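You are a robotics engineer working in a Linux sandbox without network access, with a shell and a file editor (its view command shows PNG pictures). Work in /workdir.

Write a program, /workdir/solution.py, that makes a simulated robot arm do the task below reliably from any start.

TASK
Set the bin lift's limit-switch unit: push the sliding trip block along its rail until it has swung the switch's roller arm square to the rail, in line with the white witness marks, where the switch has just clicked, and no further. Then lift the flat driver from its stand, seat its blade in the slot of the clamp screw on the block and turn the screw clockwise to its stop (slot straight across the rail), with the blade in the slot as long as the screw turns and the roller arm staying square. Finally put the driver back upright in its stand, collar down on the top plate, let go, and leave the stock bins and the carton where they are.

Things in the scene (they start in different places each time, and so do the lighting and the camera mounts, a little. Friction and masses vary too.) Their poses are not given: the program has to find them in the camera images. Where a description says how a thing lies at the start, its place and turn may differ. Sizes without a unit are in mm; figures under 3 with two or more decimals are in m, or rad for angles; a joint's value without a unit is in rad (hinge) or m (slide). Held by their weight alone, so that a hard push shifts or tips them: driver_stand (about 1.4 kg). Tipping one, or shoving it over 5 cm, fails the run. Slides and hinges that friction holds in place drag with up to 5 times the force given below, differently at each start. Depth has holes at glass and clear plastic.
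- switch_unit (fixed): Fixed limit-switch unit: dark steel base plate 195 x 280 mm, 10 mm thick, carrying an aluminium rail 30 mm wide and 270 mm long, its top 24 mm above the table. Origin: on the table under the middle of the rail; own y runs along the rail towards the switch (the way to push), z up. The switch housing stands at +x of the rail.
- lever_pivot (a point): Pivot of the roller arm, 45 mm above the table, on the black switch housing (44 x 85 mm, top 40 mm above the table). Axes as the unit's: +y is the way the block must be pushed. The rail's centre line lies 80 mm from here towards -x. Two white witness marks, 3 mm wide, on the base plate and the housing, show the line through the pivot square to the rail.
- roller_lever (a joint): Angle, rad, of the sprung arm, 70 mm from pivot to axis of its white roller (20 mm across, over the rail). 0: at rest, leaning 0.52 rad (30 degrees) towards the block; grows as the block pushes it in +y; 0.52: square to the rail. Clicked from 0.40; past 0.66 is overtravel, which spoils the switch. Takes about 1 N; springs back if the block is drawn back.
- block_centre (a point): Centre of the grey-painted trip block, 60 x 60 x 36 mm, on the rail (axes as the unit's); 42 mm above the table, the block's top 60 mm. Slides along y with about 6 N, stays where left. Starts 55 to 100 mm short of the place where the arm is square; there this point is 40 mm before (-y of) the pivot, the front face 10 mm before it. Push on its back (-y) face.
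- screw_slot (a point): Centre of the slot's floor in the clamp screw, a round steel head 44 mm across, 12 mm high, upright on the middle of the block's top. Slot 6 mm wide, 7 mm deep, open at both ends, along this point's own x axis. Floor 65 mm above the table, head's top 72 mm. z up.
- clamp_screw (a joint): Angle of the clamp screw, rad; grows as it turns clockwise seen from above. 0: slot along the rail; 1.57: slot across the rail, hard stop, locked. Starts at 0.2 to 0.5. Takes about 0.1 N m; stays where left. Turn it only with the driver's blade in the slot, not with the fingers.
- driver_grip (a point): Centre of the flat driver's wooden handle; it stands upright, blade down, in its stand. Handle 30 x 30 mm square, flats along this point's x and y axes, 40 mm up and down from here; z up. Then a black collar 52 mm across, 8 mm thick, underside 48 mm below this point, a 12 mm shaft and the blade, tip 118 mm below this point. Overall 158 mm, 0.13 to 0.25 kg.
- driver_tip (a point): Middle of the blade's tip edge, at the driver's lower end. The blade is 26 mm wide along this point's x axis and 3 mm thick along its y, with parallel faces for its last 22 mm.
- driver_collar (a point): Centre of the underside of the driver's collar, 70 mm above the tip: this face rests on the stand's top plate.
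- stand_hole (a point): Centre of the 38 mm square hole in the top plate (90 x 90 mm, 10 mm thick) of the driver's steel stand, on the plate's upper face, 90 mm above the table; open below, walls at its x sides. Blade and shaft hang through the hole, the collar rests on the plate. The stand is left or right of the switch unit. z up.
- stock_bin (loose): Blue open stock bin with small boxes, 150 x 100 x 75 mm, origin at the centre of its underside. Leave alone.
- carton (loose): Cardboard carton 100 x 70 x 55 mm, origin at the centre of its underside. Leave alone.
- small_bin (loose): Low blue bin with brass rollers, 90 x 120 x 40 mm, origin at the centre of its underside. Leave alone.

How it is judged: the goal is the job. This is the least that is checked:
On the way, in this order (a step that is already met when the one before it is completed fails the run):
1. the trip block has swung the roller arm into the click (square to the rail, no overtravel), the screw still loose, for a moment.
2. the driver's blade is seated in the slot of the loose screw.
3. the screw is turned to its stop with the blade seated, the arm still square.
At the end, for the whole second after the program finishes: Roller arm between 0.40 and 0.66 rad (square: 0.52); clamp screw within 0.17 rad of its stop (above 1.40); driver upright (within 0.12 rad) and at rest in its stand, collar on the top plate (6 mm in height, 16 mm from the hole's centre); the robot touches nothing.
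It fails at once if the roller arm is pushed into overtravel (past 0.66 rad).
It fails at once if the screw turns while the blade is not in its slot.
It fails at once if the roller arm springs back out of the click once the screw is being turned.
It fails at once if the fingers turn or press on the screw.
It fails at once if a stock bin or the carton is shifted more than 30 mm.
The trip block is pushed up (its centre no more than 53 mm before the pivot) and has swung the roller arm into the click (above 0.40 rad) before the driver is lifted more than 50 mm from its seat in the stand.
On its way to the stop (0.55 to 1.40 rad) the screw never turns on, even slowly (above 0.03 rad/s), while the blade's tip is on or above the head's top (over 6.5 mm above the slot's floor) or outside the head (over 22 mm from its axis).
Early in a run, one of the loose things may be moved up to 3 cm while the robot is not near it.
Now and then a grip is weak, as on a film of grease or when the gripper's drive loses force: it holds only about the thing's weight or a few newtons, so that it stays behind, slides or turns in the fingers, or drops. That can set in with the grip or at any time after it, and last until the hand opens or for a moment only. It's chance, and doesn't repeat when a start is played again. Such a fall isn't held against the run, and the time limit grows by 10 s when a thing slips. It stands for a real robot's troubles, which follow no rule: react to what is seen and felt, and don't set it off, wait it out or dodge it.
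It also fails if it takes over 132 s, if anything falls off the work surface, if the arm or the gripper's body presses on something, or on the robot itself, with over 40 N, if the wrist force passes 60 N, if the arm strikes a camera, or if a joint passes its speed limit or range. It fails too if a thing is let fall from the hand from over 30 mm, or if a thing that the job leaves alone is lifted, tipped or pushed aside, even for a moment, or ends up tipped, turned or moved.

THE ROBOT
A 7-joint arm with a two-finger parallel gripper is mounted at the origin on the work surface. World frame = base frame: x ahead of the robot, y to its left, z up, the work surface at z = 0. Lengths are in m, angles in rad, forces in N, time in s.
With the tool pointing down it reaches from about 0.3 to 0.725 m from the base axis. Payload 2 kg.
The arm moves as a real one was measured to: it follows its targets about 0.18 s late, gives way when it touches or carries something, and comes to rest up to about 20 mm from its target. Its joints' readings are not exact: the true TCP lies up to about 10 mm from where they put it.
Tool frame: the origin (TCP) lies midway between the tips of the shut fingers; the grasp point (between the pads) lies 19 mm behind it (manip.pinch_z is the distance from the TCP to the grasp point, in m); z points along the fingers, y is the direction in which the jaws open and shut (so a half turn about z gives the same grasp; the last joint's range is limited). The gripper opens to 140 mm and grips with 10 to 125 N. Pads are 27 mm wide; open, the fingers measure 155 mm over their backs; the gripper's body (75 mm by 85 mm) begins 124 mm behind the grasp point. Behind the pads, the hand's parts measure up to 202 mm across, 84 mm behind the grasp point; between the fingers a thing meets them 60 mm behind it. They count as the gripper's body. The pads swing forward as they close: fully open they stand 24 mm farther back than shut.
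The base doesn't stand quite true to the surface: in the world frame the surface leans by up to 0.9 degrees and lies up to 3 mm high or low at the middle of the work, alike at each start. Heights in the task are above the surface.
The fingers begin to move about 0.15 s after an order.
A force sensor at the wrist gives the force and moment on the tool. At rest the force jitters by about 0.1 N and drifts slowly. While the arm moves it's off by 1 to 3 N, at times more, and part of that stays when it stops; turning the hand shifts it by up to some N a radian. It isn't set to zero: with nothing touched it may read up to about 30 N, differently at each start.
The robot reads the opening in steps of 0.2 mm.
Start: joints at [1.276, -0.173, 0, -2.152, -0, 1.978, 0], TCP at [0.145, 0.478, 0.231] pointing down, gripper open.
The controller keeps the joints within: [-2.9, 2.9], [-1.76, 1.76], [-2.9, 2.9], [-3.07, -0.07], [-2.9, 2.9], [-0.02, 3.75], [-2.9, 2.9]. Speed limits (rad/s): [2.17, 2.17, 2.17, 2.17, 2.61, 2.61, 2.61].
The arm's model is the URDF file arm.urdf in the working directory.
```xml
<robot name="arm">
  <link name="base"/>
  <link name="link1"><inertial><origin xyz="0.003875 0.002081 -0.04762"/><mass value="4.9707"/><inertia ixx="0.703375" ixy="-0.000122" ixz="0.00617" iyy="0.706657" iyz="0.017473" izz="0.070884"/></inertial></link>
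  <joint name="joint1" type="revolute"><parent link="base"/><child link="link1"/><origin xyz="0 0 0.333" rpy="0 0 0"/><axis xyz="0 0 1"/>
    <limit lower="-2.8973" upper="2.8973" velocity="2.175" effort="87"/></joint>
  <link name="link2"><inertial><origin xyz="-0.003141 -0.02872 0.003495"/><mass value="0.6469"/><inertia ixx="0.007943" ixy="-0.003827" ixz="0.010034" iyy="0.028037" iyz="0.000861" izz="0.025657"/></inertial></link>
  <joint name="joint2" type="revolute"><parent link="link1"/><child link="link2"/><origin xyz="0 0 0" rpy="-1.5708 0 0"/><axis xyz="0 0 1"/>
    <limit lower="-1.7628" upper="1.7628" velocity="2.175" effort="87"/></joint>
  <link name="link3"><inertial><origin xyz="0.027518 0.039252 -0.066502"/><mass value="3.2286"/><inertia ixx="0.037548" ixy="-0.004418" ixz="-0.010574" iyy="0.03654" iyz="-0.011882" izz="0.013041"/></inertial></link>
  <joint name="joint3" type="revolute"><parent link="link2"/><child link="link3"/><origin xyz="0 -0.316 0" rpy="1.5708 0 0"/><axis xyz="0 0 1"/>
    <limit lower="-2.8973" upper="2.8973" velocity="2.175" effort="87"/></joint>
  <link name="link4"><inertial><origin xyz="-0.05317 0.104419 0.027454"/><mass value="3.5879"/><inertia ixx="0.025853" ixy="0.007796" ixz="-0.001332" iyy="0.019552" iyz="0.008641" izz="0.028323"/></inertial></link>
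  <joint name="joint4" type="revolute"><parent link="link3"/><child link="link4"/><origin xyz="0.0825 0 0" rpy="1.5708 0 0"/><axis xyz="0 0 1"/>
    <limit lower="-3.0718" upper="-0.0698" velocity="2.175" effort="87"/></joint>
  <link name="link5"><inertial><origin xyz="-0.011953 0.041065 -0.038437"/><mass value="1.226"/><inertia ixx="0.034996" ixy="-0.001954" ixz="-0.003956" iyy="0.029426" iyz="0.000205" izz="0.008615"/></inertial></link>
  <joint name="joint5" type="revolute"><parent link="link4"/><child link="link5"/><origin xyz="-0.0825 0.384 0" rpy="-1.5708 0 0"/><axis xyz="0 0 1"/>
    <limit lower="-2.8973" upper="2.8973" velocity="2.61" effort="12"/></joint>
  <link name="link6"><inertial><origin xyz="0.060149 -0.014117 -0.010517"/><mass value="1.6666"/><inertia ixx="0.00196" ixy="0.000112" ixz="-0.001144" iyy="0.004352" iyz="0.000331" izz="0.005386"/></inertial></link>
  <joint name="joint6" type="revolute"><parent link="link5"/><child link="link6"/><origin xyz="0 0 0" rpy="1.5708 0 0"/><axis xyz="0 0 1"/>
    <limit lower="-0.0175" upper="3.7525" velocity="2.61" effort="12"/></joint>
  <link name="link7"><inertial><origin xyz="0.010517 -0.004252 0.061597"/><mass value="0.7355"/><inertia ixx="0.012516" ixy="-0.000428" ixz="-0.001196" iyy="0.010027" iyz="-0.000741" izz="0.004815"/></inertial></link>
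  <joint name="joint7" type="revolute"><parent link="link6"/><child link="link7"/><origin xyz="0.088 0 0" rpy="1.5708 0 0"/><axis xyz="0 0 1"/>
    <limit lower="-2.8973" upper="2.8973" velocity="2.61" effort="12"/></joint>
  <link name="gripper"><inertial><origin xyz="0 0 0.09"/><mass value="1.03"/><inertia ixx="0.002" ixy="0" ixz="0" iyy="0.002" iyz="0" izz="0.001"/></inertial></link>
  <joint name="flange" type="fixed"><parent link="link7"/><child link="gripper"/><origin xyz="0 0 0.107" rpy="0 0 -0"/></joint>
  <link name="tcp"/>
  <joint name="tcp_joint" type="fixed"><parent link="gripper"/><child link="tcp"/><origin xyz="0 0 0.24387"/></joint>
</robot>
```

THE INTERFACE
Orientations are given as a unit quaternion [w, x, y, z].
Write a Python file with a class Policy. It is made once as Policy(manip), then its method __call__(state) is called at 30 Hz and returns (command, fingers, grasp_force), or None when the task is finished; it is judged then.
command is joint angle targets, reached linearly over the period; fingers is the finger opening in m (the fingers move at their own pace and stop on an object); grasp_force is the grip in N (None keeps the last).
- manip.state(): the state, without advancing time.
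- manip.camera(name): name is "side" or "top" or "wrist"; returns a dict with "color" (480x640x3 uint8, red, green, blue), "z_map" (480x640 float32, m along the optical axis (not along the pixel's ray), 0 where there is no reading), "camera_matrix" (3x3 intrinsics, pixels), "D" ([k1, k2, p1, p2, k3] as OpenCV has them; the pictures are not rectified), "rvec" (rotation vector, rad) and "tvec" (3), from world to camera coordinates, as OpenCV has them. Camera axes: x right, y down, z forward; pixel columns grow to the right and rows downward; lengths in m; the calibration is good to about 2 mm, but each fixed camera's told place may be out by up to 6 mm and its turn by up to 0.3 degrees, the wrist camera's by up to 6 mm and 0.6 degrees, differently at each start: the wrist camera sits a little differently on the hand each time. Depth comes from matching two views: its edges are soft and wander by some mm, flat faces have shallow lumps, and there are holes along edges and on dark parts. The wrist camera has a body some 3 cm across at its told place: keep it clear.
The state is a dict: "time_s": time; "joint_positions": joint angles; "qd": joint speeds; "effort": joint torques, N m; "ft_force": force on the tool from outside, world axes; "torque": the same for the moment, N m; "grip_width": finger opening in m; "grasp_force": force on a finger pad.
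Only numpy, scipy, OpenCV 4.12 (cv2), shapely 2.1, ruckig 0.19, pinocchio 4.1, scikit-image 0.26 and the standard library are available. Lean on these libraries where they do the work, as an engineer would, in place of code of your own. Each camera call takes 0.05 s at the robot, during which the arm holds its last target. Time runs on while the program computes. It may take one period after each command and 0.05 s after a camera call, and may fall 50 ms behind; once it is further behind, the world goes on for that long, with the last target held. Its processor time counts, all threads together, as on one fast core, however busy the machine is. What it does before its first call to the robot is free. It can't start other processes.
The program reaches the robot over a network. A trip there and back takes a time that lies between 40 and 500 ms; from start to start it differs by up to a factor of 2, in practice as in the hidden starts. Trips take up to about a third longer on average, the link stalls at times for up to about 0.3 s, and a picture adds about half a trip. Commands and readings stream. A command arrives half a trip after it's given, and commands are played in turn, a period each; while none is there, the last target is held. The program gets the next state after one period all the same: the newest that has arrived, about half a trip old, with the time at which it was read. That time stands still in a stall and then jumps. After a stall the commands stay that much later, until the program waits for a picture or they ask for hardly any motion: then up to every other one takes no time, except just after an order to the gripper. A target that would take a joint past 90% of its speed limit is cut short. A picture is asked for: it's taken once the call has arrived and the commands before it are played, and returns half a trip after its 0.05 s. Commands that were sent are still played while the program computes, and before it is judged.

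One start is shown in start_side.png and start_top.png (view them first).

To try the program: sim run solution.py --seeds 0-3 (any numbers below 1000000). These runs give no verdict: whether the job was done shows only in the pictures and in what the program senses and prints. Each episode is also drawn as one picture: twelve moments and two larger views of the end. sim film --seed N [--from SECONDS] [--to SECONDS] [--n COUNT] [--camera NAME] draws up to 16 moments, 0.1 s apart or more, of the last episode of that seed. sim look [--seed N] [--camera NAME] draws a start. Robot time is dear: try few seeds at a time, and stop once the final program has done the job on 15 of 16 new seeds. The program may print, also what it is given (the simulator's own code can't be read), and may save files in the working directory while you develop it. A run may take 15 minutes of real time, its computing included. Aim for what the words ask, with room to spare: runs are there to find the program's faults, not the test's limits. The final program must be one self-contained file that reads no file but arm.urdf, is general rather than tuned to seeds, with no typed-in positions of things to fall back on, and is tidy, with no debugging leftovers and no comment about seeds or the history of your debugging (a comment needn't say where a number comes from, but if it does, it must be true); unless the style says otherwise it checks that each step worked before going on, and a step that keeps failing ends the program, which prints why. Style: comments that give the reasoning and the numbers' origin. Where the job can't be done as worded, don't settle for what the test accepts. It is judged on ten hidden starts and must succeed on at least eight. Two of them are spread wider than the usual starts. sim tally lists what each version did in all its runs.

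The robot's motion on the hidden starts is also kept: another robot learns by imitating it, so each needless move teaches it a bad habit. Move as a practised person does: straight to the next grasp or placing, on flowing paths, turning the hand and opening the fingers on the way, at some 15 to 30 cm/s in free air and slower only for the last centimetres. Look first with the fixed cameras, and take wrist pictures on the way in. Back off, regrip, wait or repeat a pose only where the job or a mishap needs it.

View /workdir/start_side.png

View /workdir/start_top.png

```bash
cd /workdir; ls -la; sim --help; sim run --help; sim look --help; sim film --help; nproc; python3 -V
```

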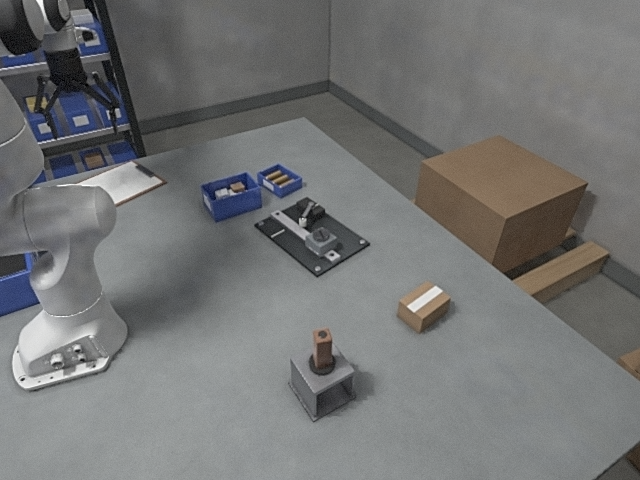

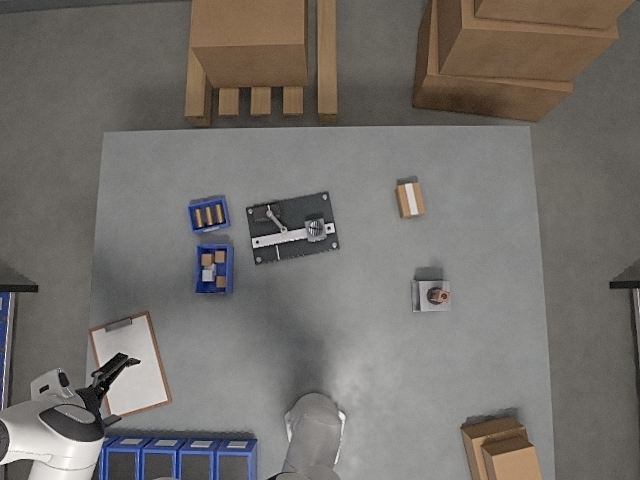

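```text
total 864
drwxr-xr-x  3 agent agent   4096 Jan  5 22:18 .
drwxr-xr-x 23 root  root    4096 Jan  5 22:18 ..
-rw-r--r--  1 agent agent   3564 Jan  1  1970 arm.urdf
drwxr-xr-x  2 agent agent   4096 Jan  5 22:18 pics
-rw-r--r--  1 agent agent 445078 Jan  1  1970 start_side.png
-rw-r--r--  1 agent agent 419310 Jan  1  1970 start_top.png
usage: sim [-h] {run,look,film,tally} ...

positional arguments:
  {run,look,film,tally}

options:
  -h, --help            show this help message and exit
usage: sim run [-h] [--seeds SEEDS] [--film] program

positional arguments:
  program

options:
  -h, --help     show this help message and exit
  --seeds SEEDS
  --film
usage: sim look [-h] [--seed SEED] [--camera CAMERA]

options:
  -h, --help       show this help message and exit
  --seed SEED
  --camera CAMERA
usage: sim film [-h] [--seed SEED] [--from START] [--to STOP] [--n N]
                [--camera CAMERA]

options:
  -h, --help       show this help message and exit
  --seed SEED
  --from START
  --to STOP
  --n N
  --camera CAMERA
4
Python 3.13.15
```

```bash
cd /workdir; ls pics; mkdir -p dev data; cat > dev/grab.py <<'E'
import numpy as np, pickle, time, os
class Policy:
    def __init__(s, manip):
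        s.m=manip; s.n=0
    def __call__(s, st):
        d={k:s.m.camera(k) for k in ('top','side','wrist')}
        d['state']=st
        print(st, s.m.pinch_z, [a for a in dir(s.m) if a[0]!='_'], s.m.state()['time_s'])
        for k in ('top','side','wrist'): print(k,{a:np.round(b,4).tolist() for a,b in d[k].items() if a not in('color','z_map')})
        tag='%08x'%(abs(hash(d['top']['tvec'].tobytes()))%2**32)
        print('tag',tag, os.getcwd())
        pickle.dump(d,open('data/start_%s.pkl'%tag,'wb'))
        return None
E
time sim run dev/grab.py --seeds 0-1; ls data pics; sim look --seed 2; sim tally
```

```text
seed 0: ran (2.98 s)
  peaks (forces smoothed over 0.04 s; joint_speed as a share of its limit): {'wrist_N': 0.05, 'joint_speed': 0.0}
  printed:
    {'time_s': 0.0, 'joint_positions': array([ 1.27599504e+00, -1.67782502e-01,  4.84142182e-06, -2.15102879e+00,
           -1.71583678e-07,  1.97848389e+00,  9.60962220e-06]), 'qd': array([-1.13394389e-03, -3.11469944e-04, -1.18444054e-03, -5.07361143e-05,
            4.69335742e-04,  2.37281314e-03,  9.32766844e-05]), 'effort': array([ 8.56942763e-02, -2.65991914e+01,  6.50648029e-03,  2.42399311e+01,
            6.56146619e-01,  2.61683611e+00, -9.22511996e-03]), 'ft_force': array([  4.87945165,   9.34148004, -15.64462938]), 'torque': array([ 0.24349225, -0.30708093, -0.10901321]), 'grasp_force': 0.0, 'grip_width': 0.13994399999999999} 0.0188 ['Unreachable', 'camera', 'pinch_z', 'state'] 1.5
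    top {'camera_matrix': [[381.0254, 0.0, 319.3251], [0.0, 381.0254, 236.9292], [0.0, 0.0, 1.0]], 'D': [-0.0542, 0.0, 0.0, 0.0, 0.0], 'rvec': [2.1282, -2.1444, 0.1697], 'tvec': [-0.0341, 0.5795, 1.1528]}
    side {'camera_matrix': [[467.6204, 0.0, 321.8388], [0.0, 467.6204, 230.883], [0.0, 0.0, 1.0]], 'D': [0.0225, 0.0, 0.0, 0.0, 0.0], 'rvec': [2.171, -0.5907, 0.3015], 'tvec': [-0.5114, 0.2361, 1.0509]}
    wrist {'camera_matrix': [[484.5486, 0.0, 313.9525], [0.0, 484.5486, 244.2045], [0.0, 0.0, 1.0]], 'D': [-0.1343, 0.0, 0.0, 0.0, 0.0], 'rvec': [-0.4533, -3.0515, -0.3623], 'tvec': [-0.0231, -0.5162, 0.3421]}
    tag 5aa7f9ae /workdir
seed 1: ran (2.42 s)
  peaks (forces smoothed over 0.04 s; joint_speed as a share of its limit): {'wrist_N': 0.05, 'joint_speed': 0.0}
  printed:
    {'time_s': 0.0, 'joint_positions': array([ 1.27600116e+00, -1.67776892e-01, -3.69414918e-06, -2.15103488e+00,
            1.55738031e-06,  1.97850007e+00, -2.48797874e-06]), 'qd': array([-0.00094092,  0.00017875,  0.00133399,  0.00109121,  0.00063503,
            0.00137085,  0.00047145]), 'effort': array([ 9.24857776e-02, -2.65486562e+01,  3.08006028e-02,  2.43000876e+01,
            7.01162751e-01,  2.63624517e+00, -1.00163656e-02]), 'ft_force': array([ 1.38092695, -8.93176197, -4.03488768]), 'torque': array([-0.10274802,  0.02213169, -0.09806986]), 'grasp_force': 0.0, 'grip_width': 0.13994399999999999} 0.0188 ['Unreachable', 'camera', 'pinch_z', 'state'] 1.0
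    top {'camera_matrix': [[381.0254, 0.0, 319.3251], [0.0, 381.0254, 236.9292], [0.0, 0.0, 1.0]], 'D': [-0.0542, 0.0, 0.0, 0.0, 0.0], 'rvec': [2.1073, -2.1513, 0.1733], 'tvec': [-0.0116, 0.5759, 1.1714]}
    side {'camera_matrix': [[467.6204, 0.0, 321.8388], [0.0, 467.6204, 230.883], [0.0, 0.0, 1.0]], 'D': [0.0225, 0.0, 0.0, 0.0, 0.0], 'rvec': [2.1695, -0.632, 0.2795], 'tvec': [-0.4947, 0.2602, 1.0535]}
    wrist {'camera_matrix': [[484.5486, 0.0, 313.9525], [0.0, 484.5486, 244.2045], [0.0, 0.0, 1.0]], 'D': [-0.1343, 0.0, 0.0, 0.0, 0.0], 'rvec': [-0.4533, -3.0515, -0.3623], 'tvec': [-0.0231, -0.5162, 0.3421]}
    tag 6cedd974 /workdir
2 run
data:
start_5aa7f9ae.pkl
start_6cedd974.pkl

pics:
picture: /workdir/pics/look_1.png
version 1, dev/grab.py: 2 runs, on seeds 0-1; peak wrist force 0 N, highest fall 0 mm, largest shift of a thing to be left alone 0 mm
The program as it stands hasn't run.

real	0m4.993s
user	0m0.023s
sys	0m0.013s
```

```bash
cd /workdir; sed -i '/print(st/d;/for k in (.top.,.side.,.wrist.): print/d' dev/grab.py; cat dev/grab.py; sim run dev/grab.py --seeds 2-11 | grep -E "seed|tag"; ls data pics
```

View /workdir/pics/look_1.png

```text
import numpy as np, pickle, time, os
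class Policy:
    def __init__(s, manip):
        s.m=manip; s.n=0
    def __call__(s, st):
        d={k:s.m.camera(k) for k in ('top','side','wrist')}
        d['state']=st
        tag='%08x'%(abs(hash(d['top']['tvec'].tobytes()))%2**32)
        print('tag',tag, os.getcwd())
        pickle.dump(d,open('data/start_%s.pkl'%tag,'wb'))
        return None
seed 2: ran (3.15 s)
    tag d8ae6730 /workdir
seed 3: ran (2.68 s)
    tag d082d9e8 /workdir
seed 4: ran (2.63 s)
    tag 4f81a580 /workdir
seed 5: ran (2.53 s)
    tag 8314b21e /workdir
seed 6: ran (2.72 s)
    tag fbbb1c77 /workdir
seed 7: ran (2.49 s)
    tag 6f1ebef0 /workdir
seed 8: ran (3.06 s)
    tag 2a2f73c1 /workdir
seed 9: ran (2.55 s)
    tag 93efbe08 /workdir
seed 10: ran (2.64 s)
    tag 51013852 /workdir
seed 11: ran (2.88 s)
    tag e40e08b7 /workdir
data:
start_2a2f73c1.pkl
start_4f81a580.pkl
start_51013852.pkl
start_5aa7f9ae.pkl
start_6cedd974.pkl
start_6f1ebef0.pkl
start_8314b21e.pkl
start_93efbe08.pkl
start_d082d9e8.pkl
start_d8ae6730.pkl
start_e40e08b7.pkl
start_fbbb1c77.pkl

pics:
look_1.png
```

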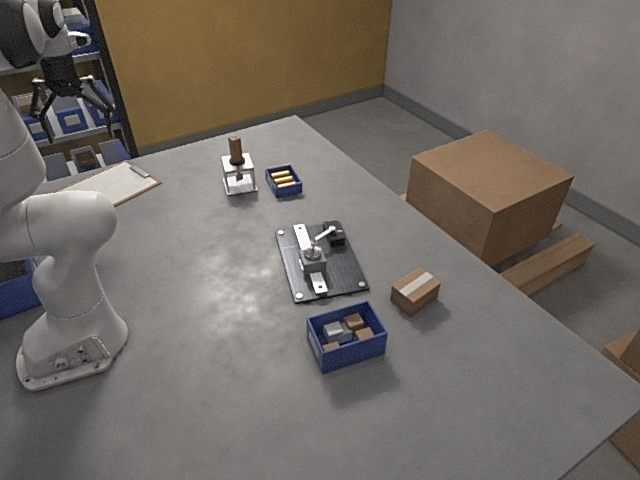

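```bash
cd /workdir/data; i=0; for t in 5aa7f9ae 6cedd974 d8ae6730 d082d9e8 4f81a580 8314b21e fbbb1c77 6f1ebef0 2a2f73c1 93efbe08 51013852 e40e08b7; do mv start_$t.pkl s$i.pkl; i=$((i+1)); done; cd ..
cat > dev/v.py <<'E'
import numpy as np, cv2, pickle
def cloud(c):
    K=np.array(c['camera_matrix']);D=np.array(c['D'])
    u,v=np.meshgrid(np.arange(640.),np.arange(480.))
    n=cv2.undistortPoints(np.stack([u,v],-1).reshape(-1,1,2),K,D).reshape(480,640,2)
    z=c['z_map']; P=np.dstack([n*z[...,None],z])
    R=cv2.Rodrigues(np.array(c['rvec']))[0]
    return (P-np.array(c['tvec']).ravel())@R, z>0
def hcol(h,ok,lo,hi):
    im=cv2.applyColorMap(np.clip((h-lo)/(hi-lo)*255,0,255).astype(np.uint8),cv2.COLORMAP_TURBO); im[~ok]=0; return im
if __name__=='__main__':
    A=[];B=[]
    for i in range(12):
        d=pickle.load(open(f'data/s{i}.pkl','rb')); c=d['top']
        P,ok=cloud(c)
        A.append(cv2.resize(c['color'][130:370,140:500,::-1],None,fx=1.5,fy=1.5))
        B.append(cv2.resize(hcol(P[...,2],ok,-.02,.19)[130:370,140:500],None,fx=1.5,fy=1.5,interpolation=0))
    cv2.imwrite('pics/a.png',np.vstack([np.hstack(A[i:i+3]) for i in range(0,12,3)]))
    cv2.imwrite('pics/b.png',np.vstack([np.hstack(B[i:i+3]) for i in range(0,12,3)]))
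    d=pickle.load(open(f'data/s0.pkl','rb'))
    r=[]
    for k in('top','side','wrist'):
        P,ok=cloud(d[k]); r.append(np.vstack([d[k]['color'][...,::-1],hcol(P[...,2],ok,-.02,.04)]))
        R=cv2.Rodrigues(np.array(d[k]['rvec']))[0]; print(k,-R.T@d[k]['tvec'],R.round(3))
    cv2.imwrite('pics/c.png',np.hstack(r))
    import pinocchio as pin
    m=pin.buildModelFromUrdf('arm.urdf');da=m.createData();pin.framesForwardKinematics(m,da,d['state']['joint_positions']);T=da.oMf[m.getFrameId('tcp')]
    print(T); C=pin.SE3(R.T,-R.T@d[k]['tvec']); print(T.inverse()*C)
E
python3 dev/v.py
```

View /workdir/pics/a.png

View /workdir/pics/b.png

View /workdir/pics/c.png

```text
top [ 0.38693582 -0.04080162  1.23068154] [[-0.007 -1.    -0.003]
 [-0.987  0.008 -0.16 ]
 [ 0.16   0.002 -0.987]]
side [ 0.08352303 -0.84499494  0.83712952] [[ 0.86  -0.511  0.01 ]
 [-0.307 -0.532 -0.789]
 [ 0.408  0.675 -0.615]]
wrist [0.1002111  0.4103154  0.45346001] [[-0.957  0.291 -0.001]
 [ 0.282  0.93   0.234]
 [ 0.069  0.224 -0.972]]
  R =
     0.29055     0.956859  -0.00138969
    0.956848    -0.290553  -0.00455512
 -0.00476238 -6.23175e-06    -0.999989
  p = 0.145201 0.478209 0.228708

  R =
0.000217125     0.97104    0.238915
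         -1 3.17265e-05 0.000779847
0.000749683   -0.238915     0.97104
  p = -0.0791064 -0.0233233  -0.224378
```

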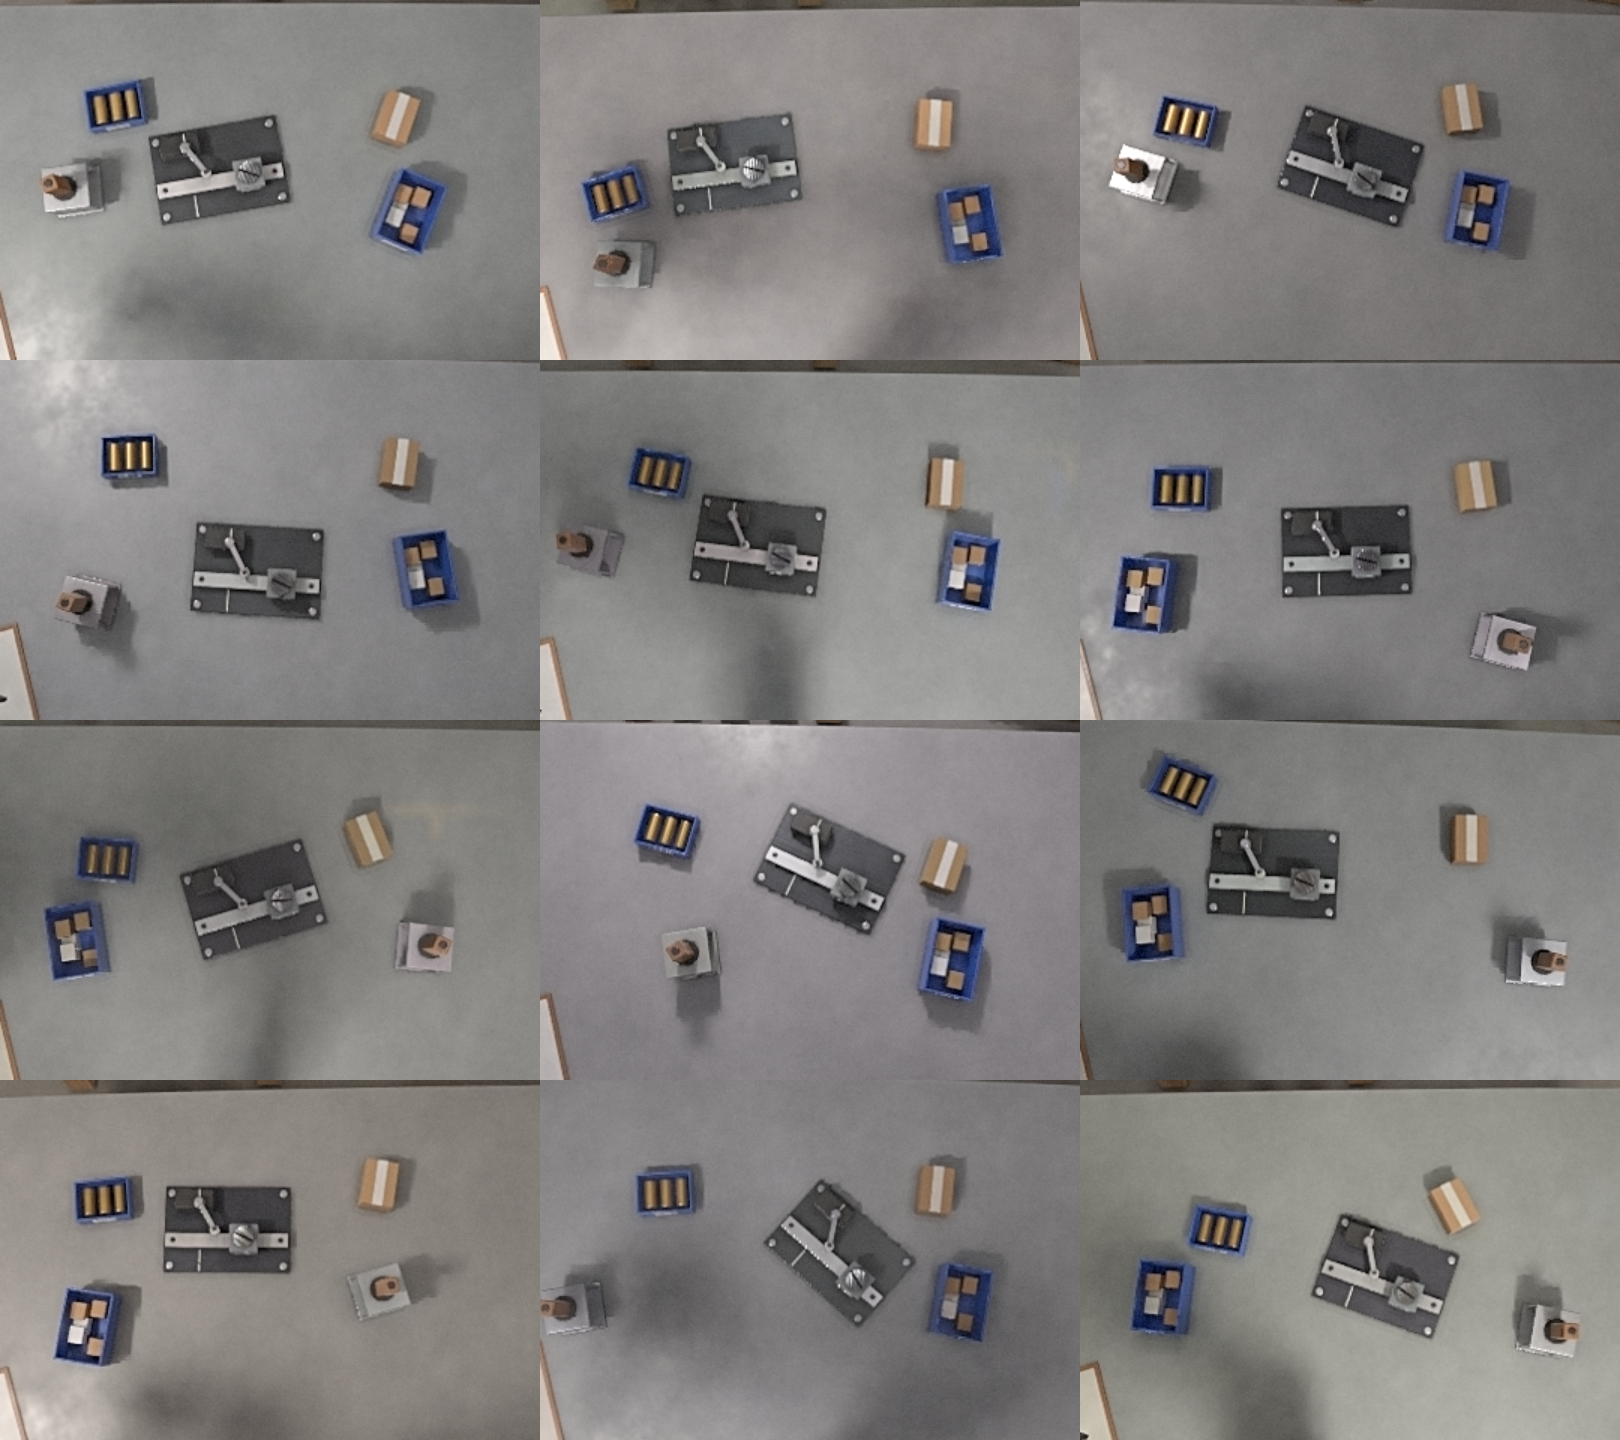

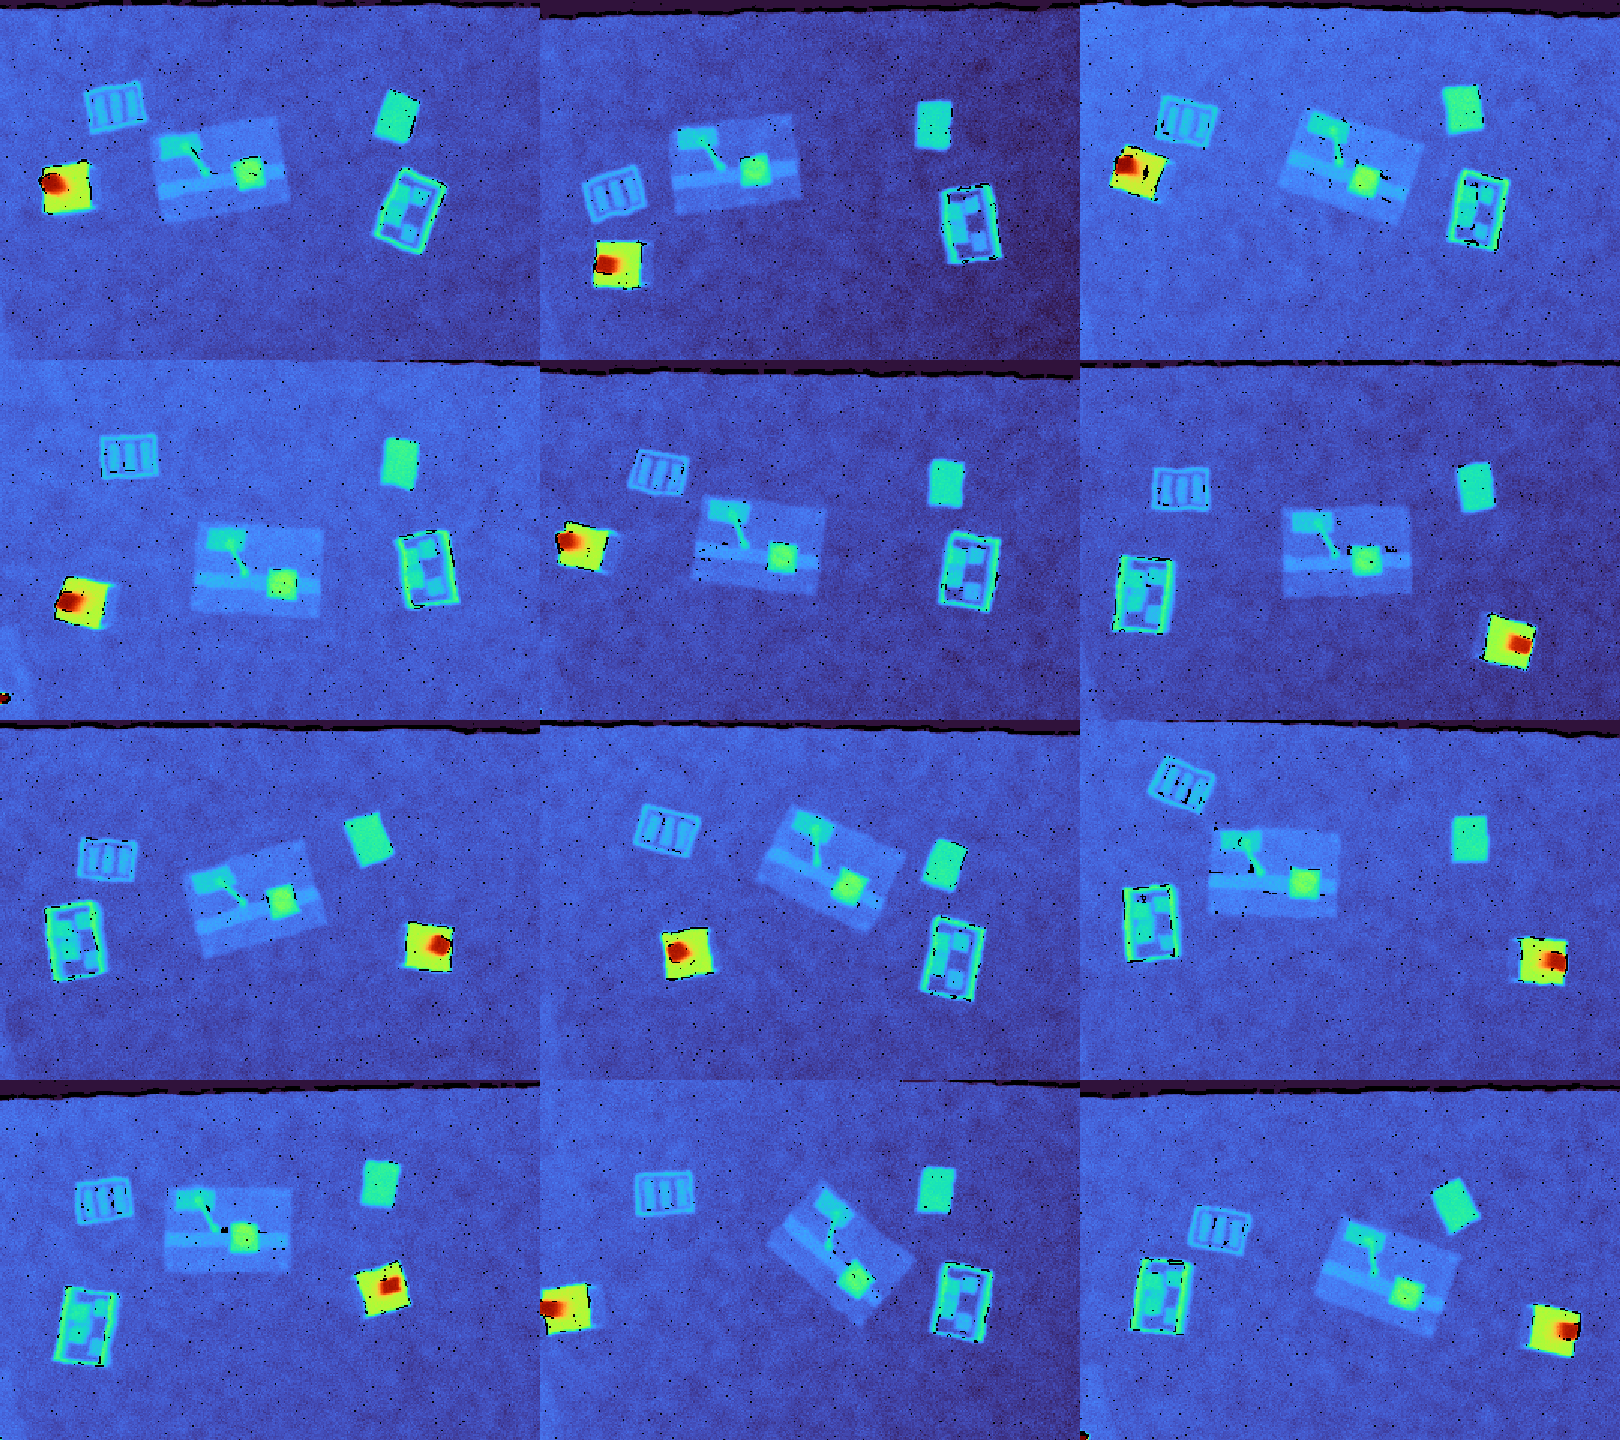

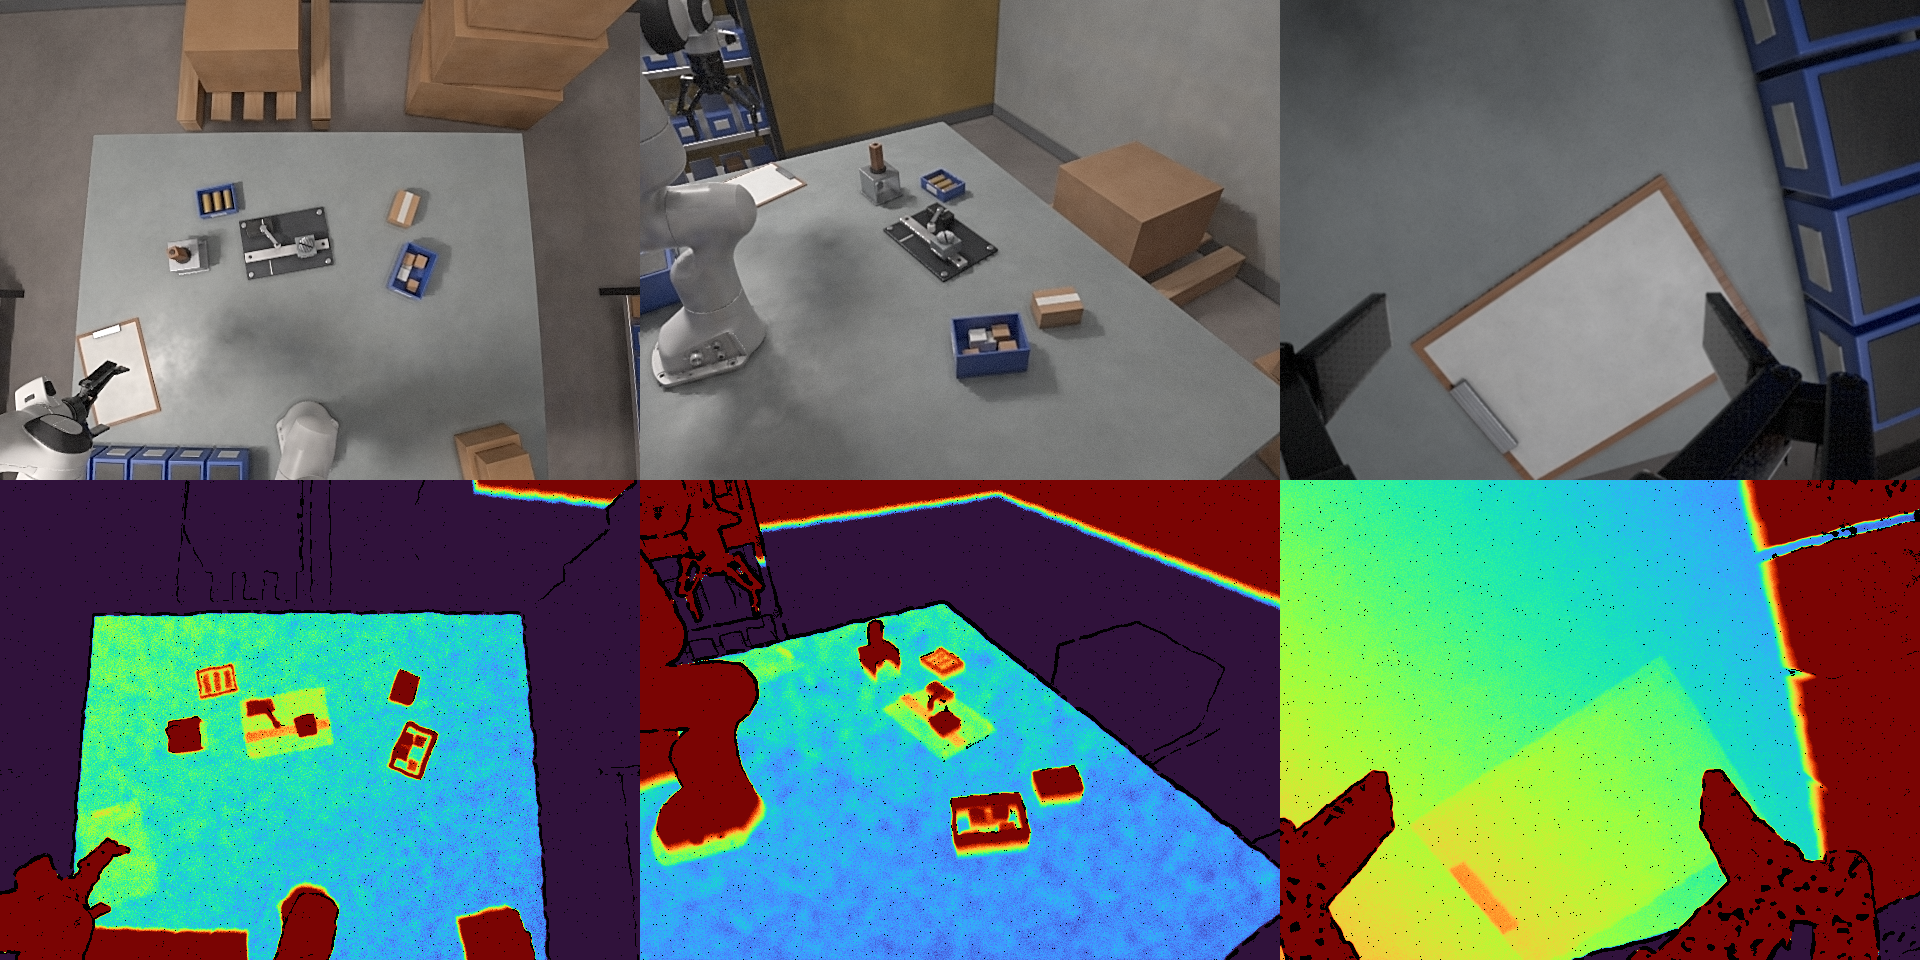

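```bash
cd /workdir; cat > dev/p.py <<'E'
import sys; sys.path.insert(0,'dev')
from v import *
def fit(Q):
    A=np.c_[Q[:,:2]-[.5,0],np.ones(len(Q))]; k=np.abs(Q[:,2])<.04
    for t in(.015,.008,.004,.003,.003):
        c=np.linalg.lstsq(A[k],Q[k,2],rcond=None)[0]; r=Q[:,2]-A@c; k=abs(r)<t
    return c,r[k].std()
ims=[];tips=[]
for i in range(12):
    d=pickle.load(open(f'data/s{i}.pkl','rb')); s=''
    for k in('top','side','wrist'):
        P,ok=cloud(d[k])
        if k!='wrist': ok&=(P[...,0]>.25)&(P[...,0]<.85)&(abs(P[...,1])<.5)
        c,sd=fit(P[ok]); s+=f' {k} {np.degrees(c[0]):5.2f} {np.degrees(c[1]):5.2f} {1e3*(c[2] if k!="wrist" else c@[-.35,.48,1]):5.1f} sd{sd*1e3:.1f}'
    print(i,s)
    if i<6: ims.append(hcol(P[...,2]-(P[...,:2]-[.5,0])@c[:2]-c[2],ok,-.005,.005))
    tips.append(cv2.resize(np.hstack([d['wrist']['color'][260:360,60:150,::-1],d['wrist']['color'][260:360,400:490,::-1]]),None,fx=2.66,fy=2.66))
a=np.vstack([np.hstack(ims[:3]),np.hstack(ims[3:])]); b=np.vstack([np.hstack(tips[i:i+4]) for i in(0,4,8)])
cv2.imwrite('pics/a.png',cv2.resize(np.vstack([a[:,:b.shape[1]],b]),None,fx=.7,fy=.7,interpolation=cv2.INTER_AREA))
E
python3 dev/p.py
```

View /workdir/pics/a.png

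```text
0  top  0.33  0.36  -0.7 sd1.6 side  0.13  0.54  -4.1 sd1.5 wrist  2.17  1.59   3.7 sd1.5
1  top  0.26  0.56  -5.8 sd1.6 side  0.27  0.38  -5.4 sd1.5 wrist  1.82  1.72   4.0 sd1.5
2  top  0.53  0.31   3.4 sd1.6 side  0.71  0.49   0.0 sd1.5 wrist  1.43  1.64   2.4 sd1.5
3  top  0.32  0.08   3.6 sd1.6 side  0.42  0.08  -7.1 sd1.5 wrist  1.98  1.69   5.5 sd1.5
4  top  0.25  0.28  -3.8 sd1.6 side  0.25  0.52  -1.0 sd1.5 wrist  1.84  1.84  -2.2 sd1.5
5  top  0.32  0.34  -3.9 sd1.6 side  0.46  0.51   1.1 sd1.5 wrist  1.71  1.73   2.3 sd1.5
6  top  0.38  0.04  -0.6 sd1.6 side  0.61  0.36  -0.6 sd1.5 wrist  1.90  1.74   7.6 sd1.5
7  top  0.57  0.23  -1.3 sd1.6 side  0.38  0.42   1.8 sd1.5 wrist  1.64  1.99   4.0 sd1.5
8  top  0.37  0.29   0.4 sd1.6 side  0.29  0.27  -3.1 sd1.5 wrist  1.42  1.77   5.2 sd1.5
9  top  0.39  0.27   0.4 sd1.6 side  0.22  0.63  -4.7 sd1.5 wrist  1.47  1.29   5.0 sd1.5
10  top  0.28  0.50  -1.8 sd1.6 side  0.27  0.64   5.0 sd1.5 wrist  1.97  1.55   1.5 sd1.5
11  top  0.15  0.20   0.6 sd1.6 side  0.40  0.47   4.8 sd1.5 wrist  1.26  1.82   0.7 sd1.5
```

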